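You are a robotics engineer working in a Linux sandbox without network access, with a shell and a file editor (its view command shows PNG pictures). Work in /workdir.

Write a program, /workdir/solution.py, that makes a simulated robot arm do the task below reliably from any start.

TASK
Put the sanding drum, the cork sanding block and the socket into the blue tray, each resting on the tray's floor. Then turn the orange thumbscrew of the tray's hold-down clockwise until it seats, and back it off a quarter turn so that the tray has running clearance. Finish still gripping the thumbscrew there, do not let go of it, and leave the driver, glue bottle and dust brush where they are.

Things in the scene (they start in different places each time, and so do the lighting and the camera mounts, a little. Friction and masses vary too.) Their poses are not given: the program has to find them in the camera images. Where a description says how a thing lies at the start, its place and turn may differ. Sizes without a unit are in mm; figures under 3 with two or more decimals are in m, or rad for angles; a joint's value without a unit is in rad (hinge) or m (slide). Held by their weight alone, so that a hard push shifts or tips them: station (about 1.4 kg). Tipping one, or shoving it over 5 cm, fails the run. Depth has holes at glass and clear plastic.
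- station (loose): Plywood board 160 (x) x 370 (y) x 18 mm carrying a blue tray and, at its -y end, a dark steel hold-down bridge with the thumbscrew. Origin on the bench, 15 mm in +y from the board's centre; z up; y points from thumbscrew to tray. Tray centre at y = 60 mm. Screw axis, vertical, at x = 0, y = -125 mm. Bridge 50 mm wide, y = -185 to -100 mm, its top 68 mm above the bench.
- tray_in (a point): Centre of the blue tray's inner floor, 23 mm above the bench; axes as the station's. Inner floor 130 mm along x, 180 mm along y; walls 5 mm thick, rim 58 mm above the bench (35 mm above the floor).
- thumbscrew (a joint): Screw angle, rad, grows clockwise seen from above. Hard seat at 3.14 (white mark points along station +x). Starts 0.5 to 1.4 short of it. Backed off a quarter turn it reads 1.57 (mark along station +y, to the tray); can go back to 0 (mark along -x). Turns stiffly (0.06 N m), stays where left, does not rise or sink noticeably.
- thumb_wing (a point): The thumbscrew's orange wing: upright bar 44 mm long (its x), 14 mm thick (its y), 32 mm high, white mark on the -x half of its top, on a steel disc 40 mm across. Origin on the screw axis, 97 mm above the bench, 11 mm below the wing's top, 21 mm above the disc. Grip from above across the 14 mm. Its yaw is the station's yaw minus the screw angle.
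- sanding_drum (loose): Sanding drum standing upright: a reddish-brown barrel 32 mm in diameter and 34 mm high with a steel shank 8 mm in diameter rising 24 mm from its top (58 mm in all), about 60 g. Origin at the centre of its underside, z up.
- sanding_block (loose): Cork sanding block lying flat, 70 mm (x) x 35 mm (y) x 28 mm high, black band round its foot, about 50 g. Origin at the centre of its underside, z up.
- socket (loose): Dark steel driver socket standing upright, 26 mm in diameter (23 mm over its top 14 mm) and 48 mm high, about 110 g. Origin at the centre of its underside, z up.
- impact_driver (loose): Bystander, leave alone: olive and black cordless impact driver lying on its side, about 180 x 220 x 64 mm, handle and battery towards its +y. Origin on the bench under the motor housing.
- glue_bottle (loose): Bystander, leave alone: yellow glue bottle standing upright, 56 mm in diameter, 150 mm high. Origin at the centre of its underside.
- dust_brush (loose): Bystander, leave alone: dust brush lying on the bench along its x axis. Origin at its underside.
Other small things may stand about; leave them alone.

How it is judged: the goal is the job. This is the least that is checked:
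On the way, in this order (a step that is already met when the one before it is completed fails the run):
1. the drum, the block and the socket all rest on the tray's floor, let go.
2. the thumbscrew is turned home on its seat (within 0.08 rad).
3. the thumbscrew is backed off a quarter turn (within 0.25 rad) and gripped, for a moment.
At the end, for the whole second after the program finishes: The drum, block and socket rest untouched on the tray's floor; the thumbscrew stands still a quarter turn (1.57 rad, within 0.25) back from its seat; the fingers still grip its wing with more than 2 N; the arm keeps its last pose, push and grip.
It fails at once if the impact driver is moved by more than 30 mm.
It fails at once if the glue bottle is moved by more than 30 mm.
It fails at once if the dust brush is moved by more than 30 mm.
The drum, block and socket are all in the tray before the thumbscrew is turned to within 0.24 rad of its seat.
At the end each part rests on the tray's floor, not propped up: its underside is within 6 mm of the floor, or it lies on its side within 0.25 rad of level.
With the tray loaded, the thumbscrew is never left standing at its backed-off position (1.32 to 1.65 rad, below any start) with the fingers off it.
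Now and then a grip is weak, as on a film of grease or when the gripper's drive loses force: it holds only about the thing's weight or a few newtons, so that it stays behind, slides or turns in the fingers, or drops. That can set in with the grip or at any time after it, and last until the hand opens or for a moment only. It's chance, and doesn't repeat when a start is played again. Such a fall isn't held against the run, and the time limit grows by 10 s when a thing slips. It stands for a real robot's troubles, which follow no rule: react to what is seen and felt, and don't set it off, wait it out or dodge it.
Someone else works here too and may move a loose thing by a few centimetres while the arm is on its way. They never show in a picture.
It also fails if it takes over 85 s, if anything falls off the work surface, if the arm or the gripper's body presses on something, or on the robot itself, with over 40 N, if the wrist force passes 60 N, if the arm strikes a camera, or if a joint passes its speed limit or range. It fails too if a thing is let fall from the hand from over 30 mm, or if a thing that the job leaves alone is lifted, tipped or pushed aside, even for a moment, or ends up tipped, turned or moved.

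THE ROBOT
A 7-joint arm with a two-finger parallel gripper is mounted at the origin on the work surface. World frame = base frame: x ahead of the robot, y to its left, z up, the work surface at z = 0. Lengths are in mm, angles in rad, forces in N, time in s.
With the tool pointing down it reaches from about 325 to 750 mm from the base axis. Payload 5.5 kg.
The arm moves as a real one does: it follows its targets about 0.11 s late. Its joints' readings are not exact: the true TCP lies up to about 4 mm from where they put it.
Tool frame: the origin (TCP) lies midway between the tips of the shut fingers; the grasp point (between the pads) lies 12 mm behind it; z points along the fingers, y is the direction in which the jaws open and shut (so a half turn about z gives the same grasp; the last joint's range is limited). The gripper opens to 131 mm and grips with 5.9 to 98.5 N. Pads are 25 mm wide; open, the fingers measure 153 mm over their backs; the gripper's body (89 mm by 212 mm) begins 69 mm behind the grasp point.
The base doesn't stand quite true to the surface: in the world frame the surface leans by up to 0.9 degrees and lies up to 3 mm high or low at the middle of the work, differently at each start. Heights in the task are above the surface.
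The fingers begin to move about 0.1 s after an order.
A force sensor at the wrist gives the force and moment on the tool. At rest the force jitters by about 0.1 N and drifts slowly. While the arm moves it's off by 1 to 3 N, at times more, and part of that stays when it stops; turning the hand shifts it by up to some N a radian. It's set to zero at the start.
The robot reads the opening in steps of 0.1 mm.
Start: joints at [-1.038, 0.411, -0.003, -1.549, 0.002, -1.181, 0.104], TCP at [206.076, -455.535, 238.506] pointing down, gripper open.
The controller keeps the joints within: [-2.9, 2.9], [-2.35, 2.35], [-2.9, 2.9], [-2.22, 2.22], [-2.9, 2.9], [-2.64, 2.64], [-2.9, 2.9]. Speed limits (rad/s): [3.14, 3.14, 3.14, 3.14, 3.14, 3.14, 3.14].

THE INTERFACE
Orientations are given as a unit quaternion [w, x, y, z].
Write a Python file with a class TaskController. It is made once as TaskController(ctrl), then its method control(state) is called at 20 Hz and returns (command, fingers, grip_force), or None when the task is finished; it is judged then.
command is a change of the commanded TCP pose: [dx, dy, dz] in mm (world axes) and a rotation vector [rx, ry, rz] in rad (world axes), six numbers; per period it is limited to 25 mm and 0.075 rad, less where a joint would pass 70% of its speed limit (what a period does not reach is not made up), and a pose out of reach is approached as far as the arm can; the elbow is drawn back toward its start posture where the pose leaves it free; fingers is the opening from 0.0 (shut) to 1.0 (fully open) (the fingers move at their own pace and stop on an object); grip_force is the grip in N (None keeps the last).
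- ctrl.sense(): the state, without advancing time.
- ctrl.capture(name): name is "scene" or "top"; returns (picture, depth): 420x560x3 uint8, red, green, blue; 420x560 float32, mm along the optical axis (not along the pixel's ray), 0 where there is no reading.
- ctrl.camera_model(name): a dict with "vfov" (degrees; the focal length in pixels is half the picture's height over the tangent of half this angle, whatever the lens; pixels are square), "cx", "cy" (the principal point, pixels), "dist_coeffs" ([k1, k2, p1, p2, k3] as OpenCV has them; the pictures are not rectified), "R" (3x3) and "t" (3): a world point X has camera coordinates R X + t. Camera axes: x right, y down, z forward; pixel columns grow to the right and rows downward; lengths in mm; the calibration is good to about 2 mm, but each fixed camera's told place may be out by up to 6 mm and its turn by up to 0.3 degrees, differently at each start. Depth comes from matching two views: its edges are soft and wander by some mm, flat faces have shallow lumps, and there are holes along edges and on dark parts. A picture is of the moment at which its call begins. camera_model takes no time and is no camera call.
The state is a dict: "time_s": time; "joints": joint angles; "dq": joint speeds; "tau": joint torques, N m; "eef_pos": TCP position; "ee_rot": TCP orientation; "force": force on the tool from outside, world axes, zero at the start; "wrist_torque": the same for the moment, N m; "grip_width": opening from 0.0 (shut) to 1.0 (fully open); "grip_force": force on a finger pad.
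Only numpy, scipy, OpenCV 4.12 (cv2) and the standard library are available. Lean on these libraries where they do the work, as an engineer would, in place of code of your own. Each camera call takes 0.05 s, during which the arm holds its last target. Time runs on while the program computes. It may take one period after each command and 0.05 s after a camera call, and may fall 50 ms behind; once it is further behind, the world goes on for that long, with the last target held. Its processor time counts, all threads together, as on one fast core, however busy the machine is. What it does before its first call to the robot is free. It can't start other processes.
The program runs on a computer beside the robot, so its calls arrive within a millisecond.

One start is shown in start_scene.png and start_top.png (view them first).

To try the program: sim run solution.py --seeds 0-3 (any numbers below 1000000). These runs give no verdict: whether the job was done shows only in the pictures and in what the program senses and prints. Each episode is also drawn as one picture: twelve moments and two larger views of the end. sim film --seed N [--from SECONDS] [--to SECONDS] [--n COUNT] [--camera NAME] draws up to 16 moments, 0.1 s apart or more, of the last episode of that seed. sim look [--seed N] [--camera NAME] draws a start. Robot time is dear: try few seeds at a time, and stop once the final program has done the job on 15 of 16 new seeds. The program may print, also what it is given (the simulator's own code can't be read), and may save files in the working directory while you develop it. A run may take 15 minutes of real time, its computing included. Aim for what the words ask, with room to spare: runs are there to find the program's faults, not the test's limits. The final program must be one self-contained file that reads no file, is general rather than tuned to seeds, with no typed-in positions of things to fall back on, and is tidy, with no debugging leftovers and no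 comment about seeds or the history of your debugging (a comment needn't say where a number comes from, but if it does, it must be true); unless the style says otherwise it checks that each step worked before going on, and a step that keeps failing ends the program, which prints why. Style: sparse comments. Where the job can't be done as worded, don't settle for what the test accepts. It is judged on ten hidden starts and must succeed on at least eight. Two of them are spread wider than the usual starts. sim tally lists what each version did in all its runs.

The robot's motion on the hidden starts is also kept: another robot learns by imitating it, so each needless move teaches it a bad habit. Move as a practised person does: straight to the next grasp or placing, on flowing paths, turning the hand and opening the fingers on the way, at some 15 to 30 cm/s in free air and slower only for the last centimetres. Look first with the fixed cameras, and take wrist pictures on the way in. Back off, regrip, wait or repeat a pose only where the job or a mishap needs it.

View /workdir/start_scene.png

View /workdir/start_top.png

```bash
cd /workdir; ls -la; sim --help; sim run --help; nproc; python3 -c "import matplotlib" 
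```

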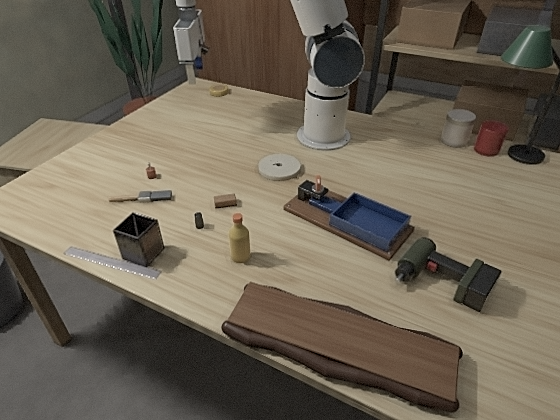

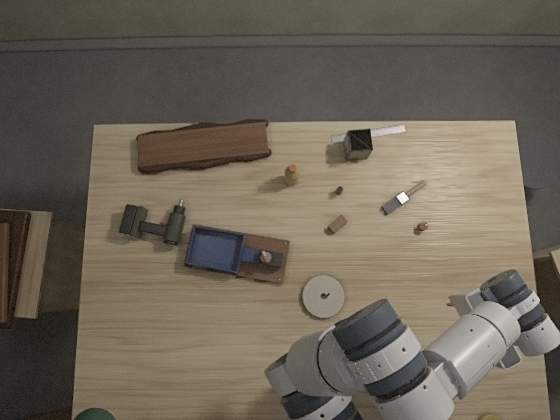

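```text
total 664
drwxr-xr-x  3 agent agent   4096 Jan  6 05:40 .
drwxr-xr-x 23 root  root    4096 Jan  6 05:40 ..
drwxr-xr-x  2 agent agent   4096 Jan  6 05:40 pics
-rw-r--r--  1 agent agent 351684 Jan  1  1970 start_scene.png
-rw-r--r--  1 agent agent 313565 Jan  1  1970 start_top.png
usage: sim [-h] {run,look,film,tally} ...

positional arguments:
  {run,look,film,tally}

options:
  -h, --help            show this help message and exit
usage: sim run [-h] [--seeds SEEDS] [--film] program

positional arguments:
  program

options:
  -h, --help     show this help message and exit
  --seeds SEEDS
  --film
4
Traceback (most recent call last):
  File "<string>", line 1, in <module>
    import matplotlib
ModuleNotFoundError: No module named 'matplotlib'
```

```bash
cd /workdir; mkdir -p data; cat > grab.py <<'E'
import numpy as np, pickle, time, os
class TaskController:
    def __init__(s, ctrl):
        s.c=ctrl
    def control(s, st):
        d={'state':st}
        for n in ('top','scene'):
            d[n]=[s.c.capture(n) for _ in range(3)]
            d[n+'_m']=s.c.camera_model(n)
        k=len(os.listdir('data'))
        pickle.dump(d,open('data/%d_%d.pkl'%(time.time()*1000,k),'wb'))
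        print(st); print(d['top_m']); print(d['scene_m'])
        return None
E
sim run grab.py --seeds 0-0; sim look --help; sim film --help; ls data pics
```

```text
seed 0: ran (1.6 s)
  peaks (forces smoothed over 0.04 s; joint_speed as a share of its limit): {'wrist_N': 0.13, 'joint_speed': 0.0}
  printed:
    {'time_s': 0.0, 'joints': array([-1.03829769,  0.41147353, -0.00211124, -1.55583691,  0.00274841,
           -1.181105  ,  0.10392463]), 'dq': array([-0.00244146, -0.00185257, -0.00208303, -0.0004053 ,  0.0012089 ,
            0.00486973,  0.0005276 ]), 'tau': array([-6.10758260e-01, -8.31577221e+01, -4.95708266e+00,  2.19688579e+01,
           -1.90986684e+00, -1.38417965e-01,  1.22535359e-02]), 'eef_pos': array([ 205.375621  , -452.08716638,  236.13072856]), 'ee_rot': array([-0.0022951 ,  0.84048637, -0.54182129, -0.00266148]), 'force': array([0., 0., 0.]), 'wrist_torque': array([-0.00174803, -0.00113069, -0.00262931]), 'grip_force': 0.0, 'grip_width': 1.0000305110602594}
    {'vfov': 53.78181412230246, 'cx': 278.8741868351086, 'cy': 210.70293409378604, 'dist_coeffs': array([-0.03722168,  0.        ,  0.        ,  0.        ,  0.        ]), 'R': array([[-0.02159008, -0.99971144, -0.01053143],
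           [-0.97834731,  0.02329516, -0.20565476],
           [ 0.20584075,  0.00586329, -0.97856794]]), 't': array([ 100.22272072,  618.04771459, 1428.22525854])}
    {'vfov': 53.03804118951734, 'cx': 272.5754170825373, 'cy': 210.76221270879293, 'dist_coeffs': array([0.03370314, 0.        , 0.        , 0.        , 0.        ]), 'R': array([[-0.47482957,  0.87994219,  0.01544779],
           [ 0.57713199,  0.32458443, -0.74937548],
           [-0.66442121, -0.34691022, -0.66196507]]), 't': array([ 193.51631822, -320.18646507, 1713.11033721])}
1 run
usage: sim look [-h] [--seed SEED] [--camera CAMERA]

options:
  -h, --help       show this help message and exit
  --seed SEED
  --camera CAMERA
usage: sim film [-h] [--seed SEED] [--from START] [--to STOP] [--n N]
                [--camera CAMERA]

options:
  -h, --help       show this help message and exit
  --seed SEED
  --from START
  --to STOP
  --n N
  --camera CAMERA
data:
1799214038711_0.pkl

pics:
```

```bash
cd /workdir; sed -i '/print(st)/d' grab.py; sim run grab.py --seeds 1-15 | tail -5; ls data pics; i=0; for f in $(ls data/*.pkl); do mv $f data/s$i.pk; i=$((i+1)); done; 
cat > v.py <<'E'
import pickle,numpy as np,cv2
ims=[pickle.load(open(f'data/s{i}.pk','rb')) for i in range(16)]
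for n in ('top','scene'):
  for h in (0,1):
    rows=[np.hstack([ims[h*8+r*3+c][n][0][0] if r*3+c<8 else np.zeros((420,560,3),np.uint8) for c in range(3)]) for r in range(3)]
    cv2.imwrite(f'{n}{h}.png',np.vstack(rows)[...,::-1])
E
python3 v.py
```

View /workdir/top0.png

View /workdir/top1.png

View /workdir/scene0.png

```text
seed 14: ran (1.6 s)
  peaks (forces smoothed over 0.04 s; joint_speed as a share of its limit): {'wrist_N': 0.13, 'joint_speed': 0.0}
seed 15: ran (1.6 s)
  peaks (forces smoothed over 0.04 s; joint_speed as a share of its limit): {'wrist_N': 0.13, 'joint_speed': 0.0}
15 run
data:
1799214038711_0.pkl
1799214050026_1.pkl
1799214050048_2.pkl
1799214050055_3.pkl
1799214050105_4.pkl
1799214053745_5.pkl
1799214053811_6.pkl
1799214053828_7.pkl
1799214053835_8.pkl
1799214057635_9.pkl
1799214057679_10.pkl
1799214057688_11.pkl
1799214057700_12.pkl
1799214060997_13.pkl
1799214061002_14.pkl
1799214061004_15.pkl

pics:
```

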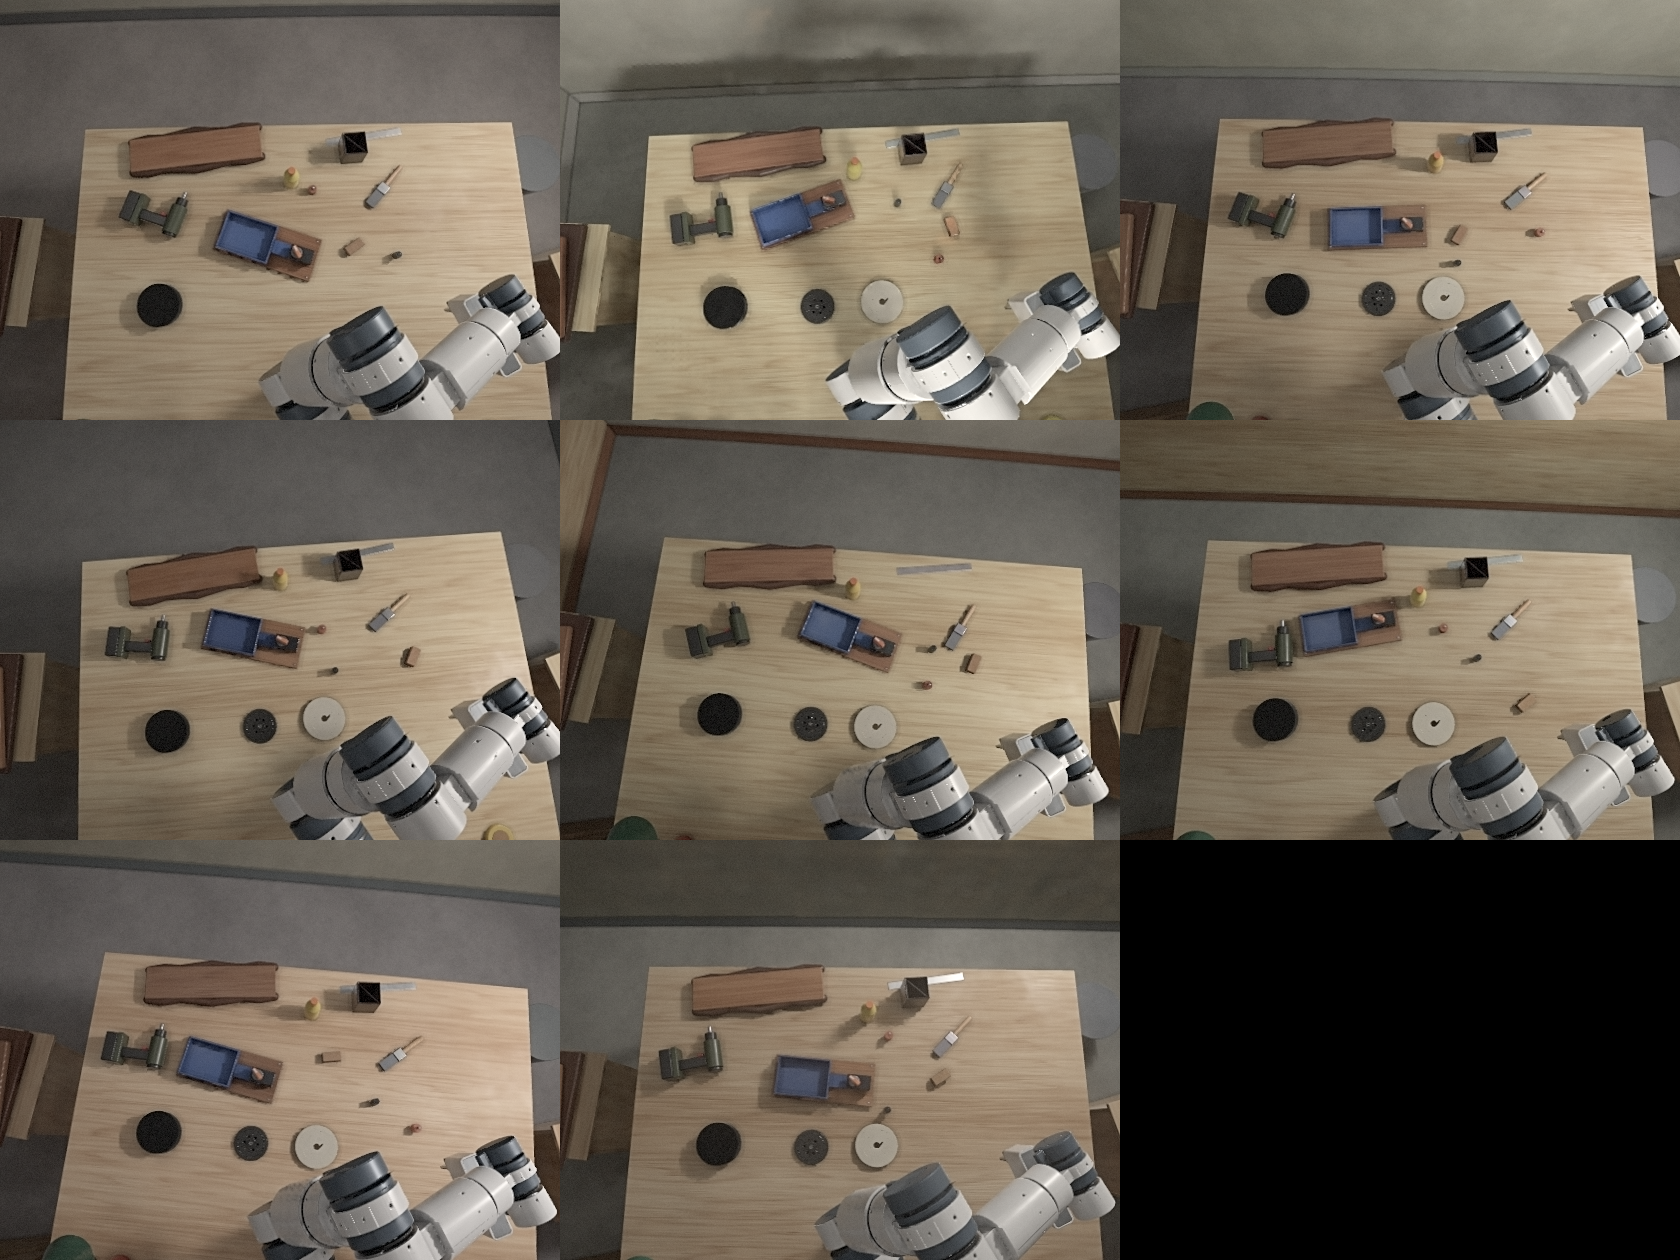

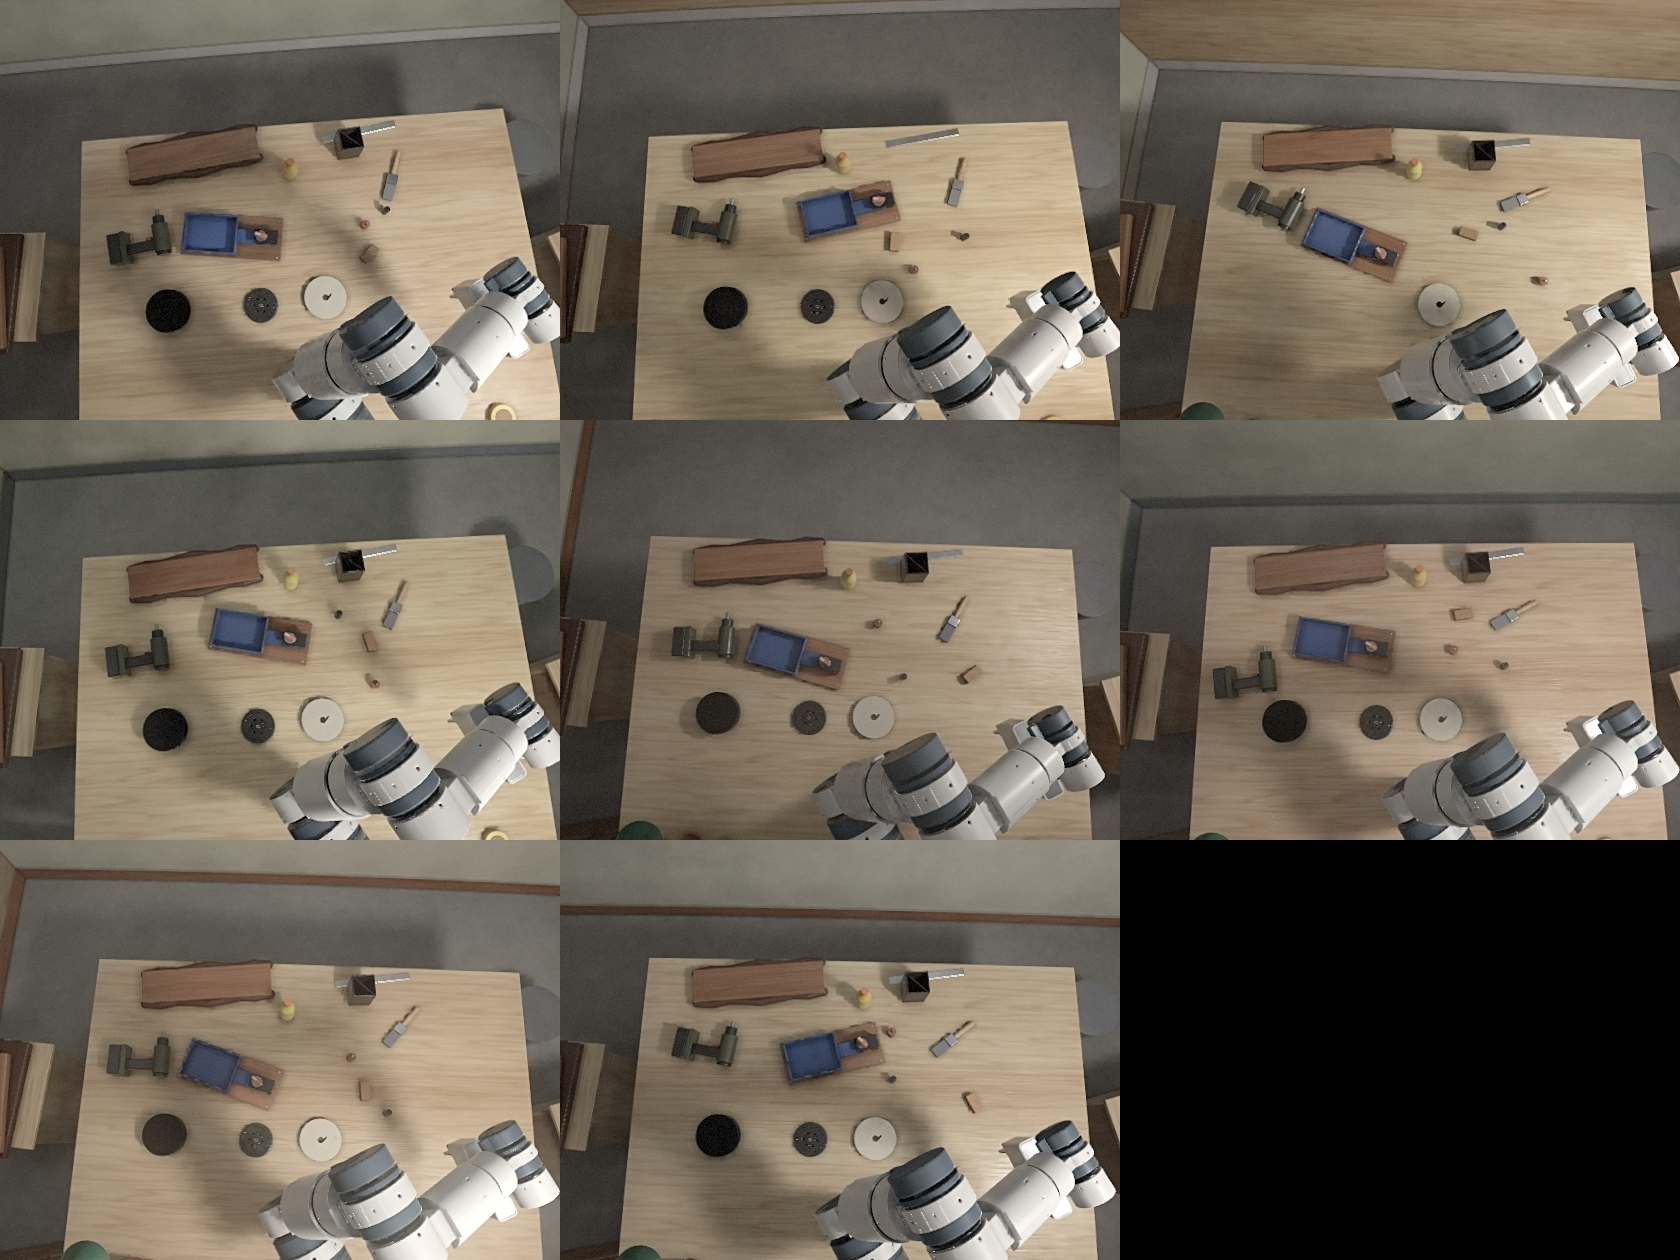

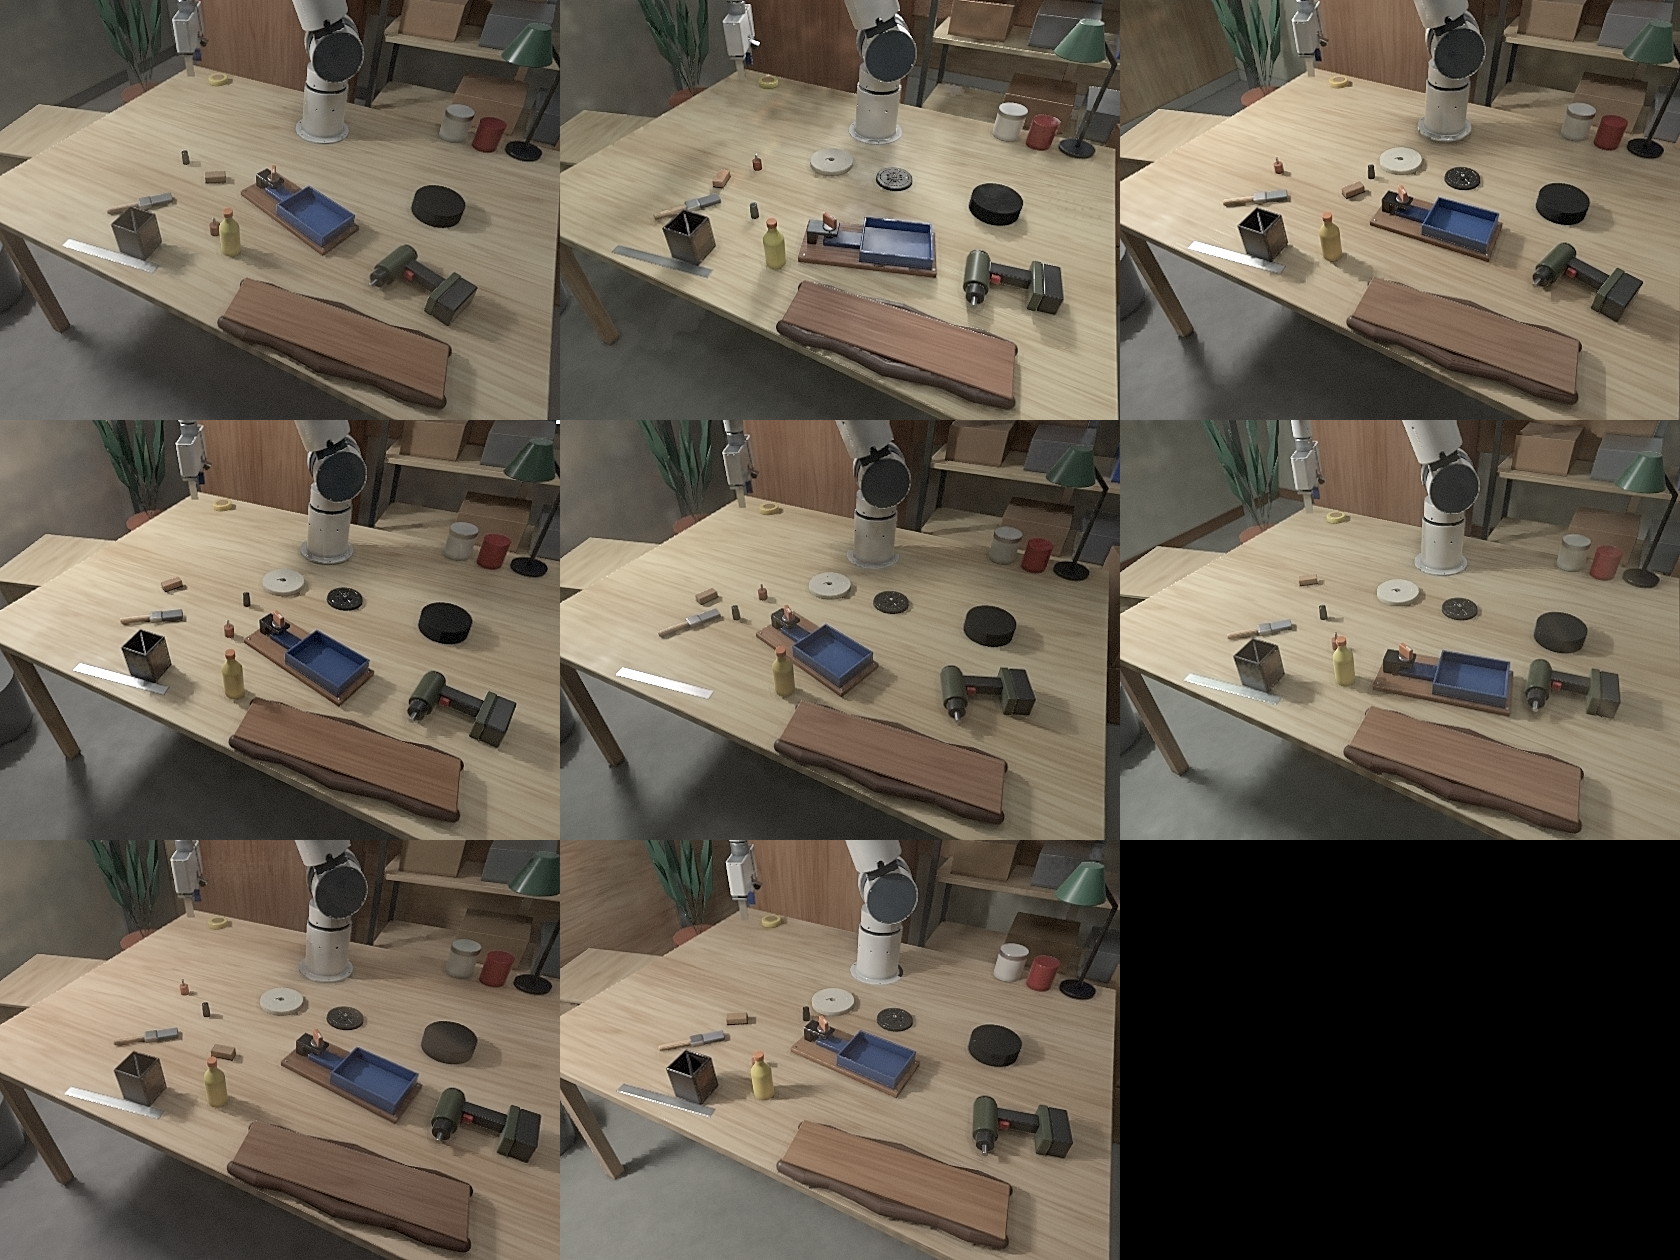

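```bash
cd /workdir; cat > lib.py <<'E'
import pickle,numpy as np,cv2
def load(i): return pickle.load(open(f'data/s{i}.pk','rb'))
def K(m):
    f=210/np.tan(np.radians(m['vfov'])/2); return np.array([[f,0,m['cx']],[0,f,m['cy']],[0,0,1]])
def cloud(m,d):
    u,v=np.meshgrid(np.arange(560.),np.arange(420.))
    r=cv2.undistortPoints(np.stack([u,v],-1).reshape(-1,1,2),K(m),m['dist_coeffs']).reshape(420,560,2)
    P=np.dstack([r*d[...,None],d]); W=(P-m['t'])@m['R']; W[d==0]=np.nan; return W
def proj(m,X):
    return cv2.projectPoints(np.array(X,float).reshape(-1,3),cv2.Rodrigues(m['R'])[0],m['t'],K(m),m['dist_coeffs'])[0].reshape(-1,2)
E
cat > v2.py <<'E'
from lib import *
import sys
d=load(int(sys.argv[1]))
out=[]
for n,(a,b,c,e) in (('top',(150,280,200,440)),('scene',(140,270,130,370))):
    m=d[n+'_m']; print(-m['R'].T@m['t'])
    im,dp=d[n][0]; W=cloud(m,dp)
    ok=(abs(W[...,2])<15)&(W[...,0]>250)&(W[...,0]<750)&(abs(W[...,1])<500)
    A=np.c_[W[ok][:,:2]-[500,0],np.ones(ok.sum())]; p=np.linalg.lstsq(A,W[ok][:,2],rcond=None)[0]; print(p,(A@p-W[ok][:,2]).std())
    print('temporal',np.nanstd((cloud(m,d[n][1][1])-W)[ok][:,2]), np.std(d[n][1][0].astype(float)-im))
    h=cv2.applyColorMap(np.clip((np.nan_to_num(W[...,2])+10)*2.1,0,255).astype(np.uint8),cv2.COLORMAP_TURBO); h[dp==0]=255
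    out.append(np.hstack([cv2.resize(x[a:b,c:e],None,fx=4,fy=4,interpolation=cv2.INTER_NEAREST) for x in (im[...,::-1],h)]))
cv2.imwrite('o.png',np.vstack(out))
E
python3 v2.py 0; cp o.png o1.png;  python3 v2.py 7
```

View /workdir/o1.png

View /workdir/o.png

```text
[ 312.84218166   77.42217973 1525.7753884 ]
[-9.14015723e-04  8.97180482e-03  5.32612611e+00] 3.8573008986024724
temporal 5.0701318399010145 3.0658318259180306
[1414.90396744  527.93984876  891.08991932]
[-4.53156277e-03  1.04553360e-02  9.73384260e+00] 2.545052239439732
temporal 2.907836252519329 3.748562697414868
[ 348.5254201    82.56000737 1542.9007607 ]
[-8.60748691e-03 -7.88370018e-04  5.19009037e+00] 4.031296287270747
temporal 5.145842427976671 3.2491378711295567
[1425.6892561   527.28233871  872.39571501]
[-7.80027976e-03  2.73148209e-03  6.43791457e+00] 2.8381124342467827
temporal 2.9935214737261866 3.4545179182087584
```

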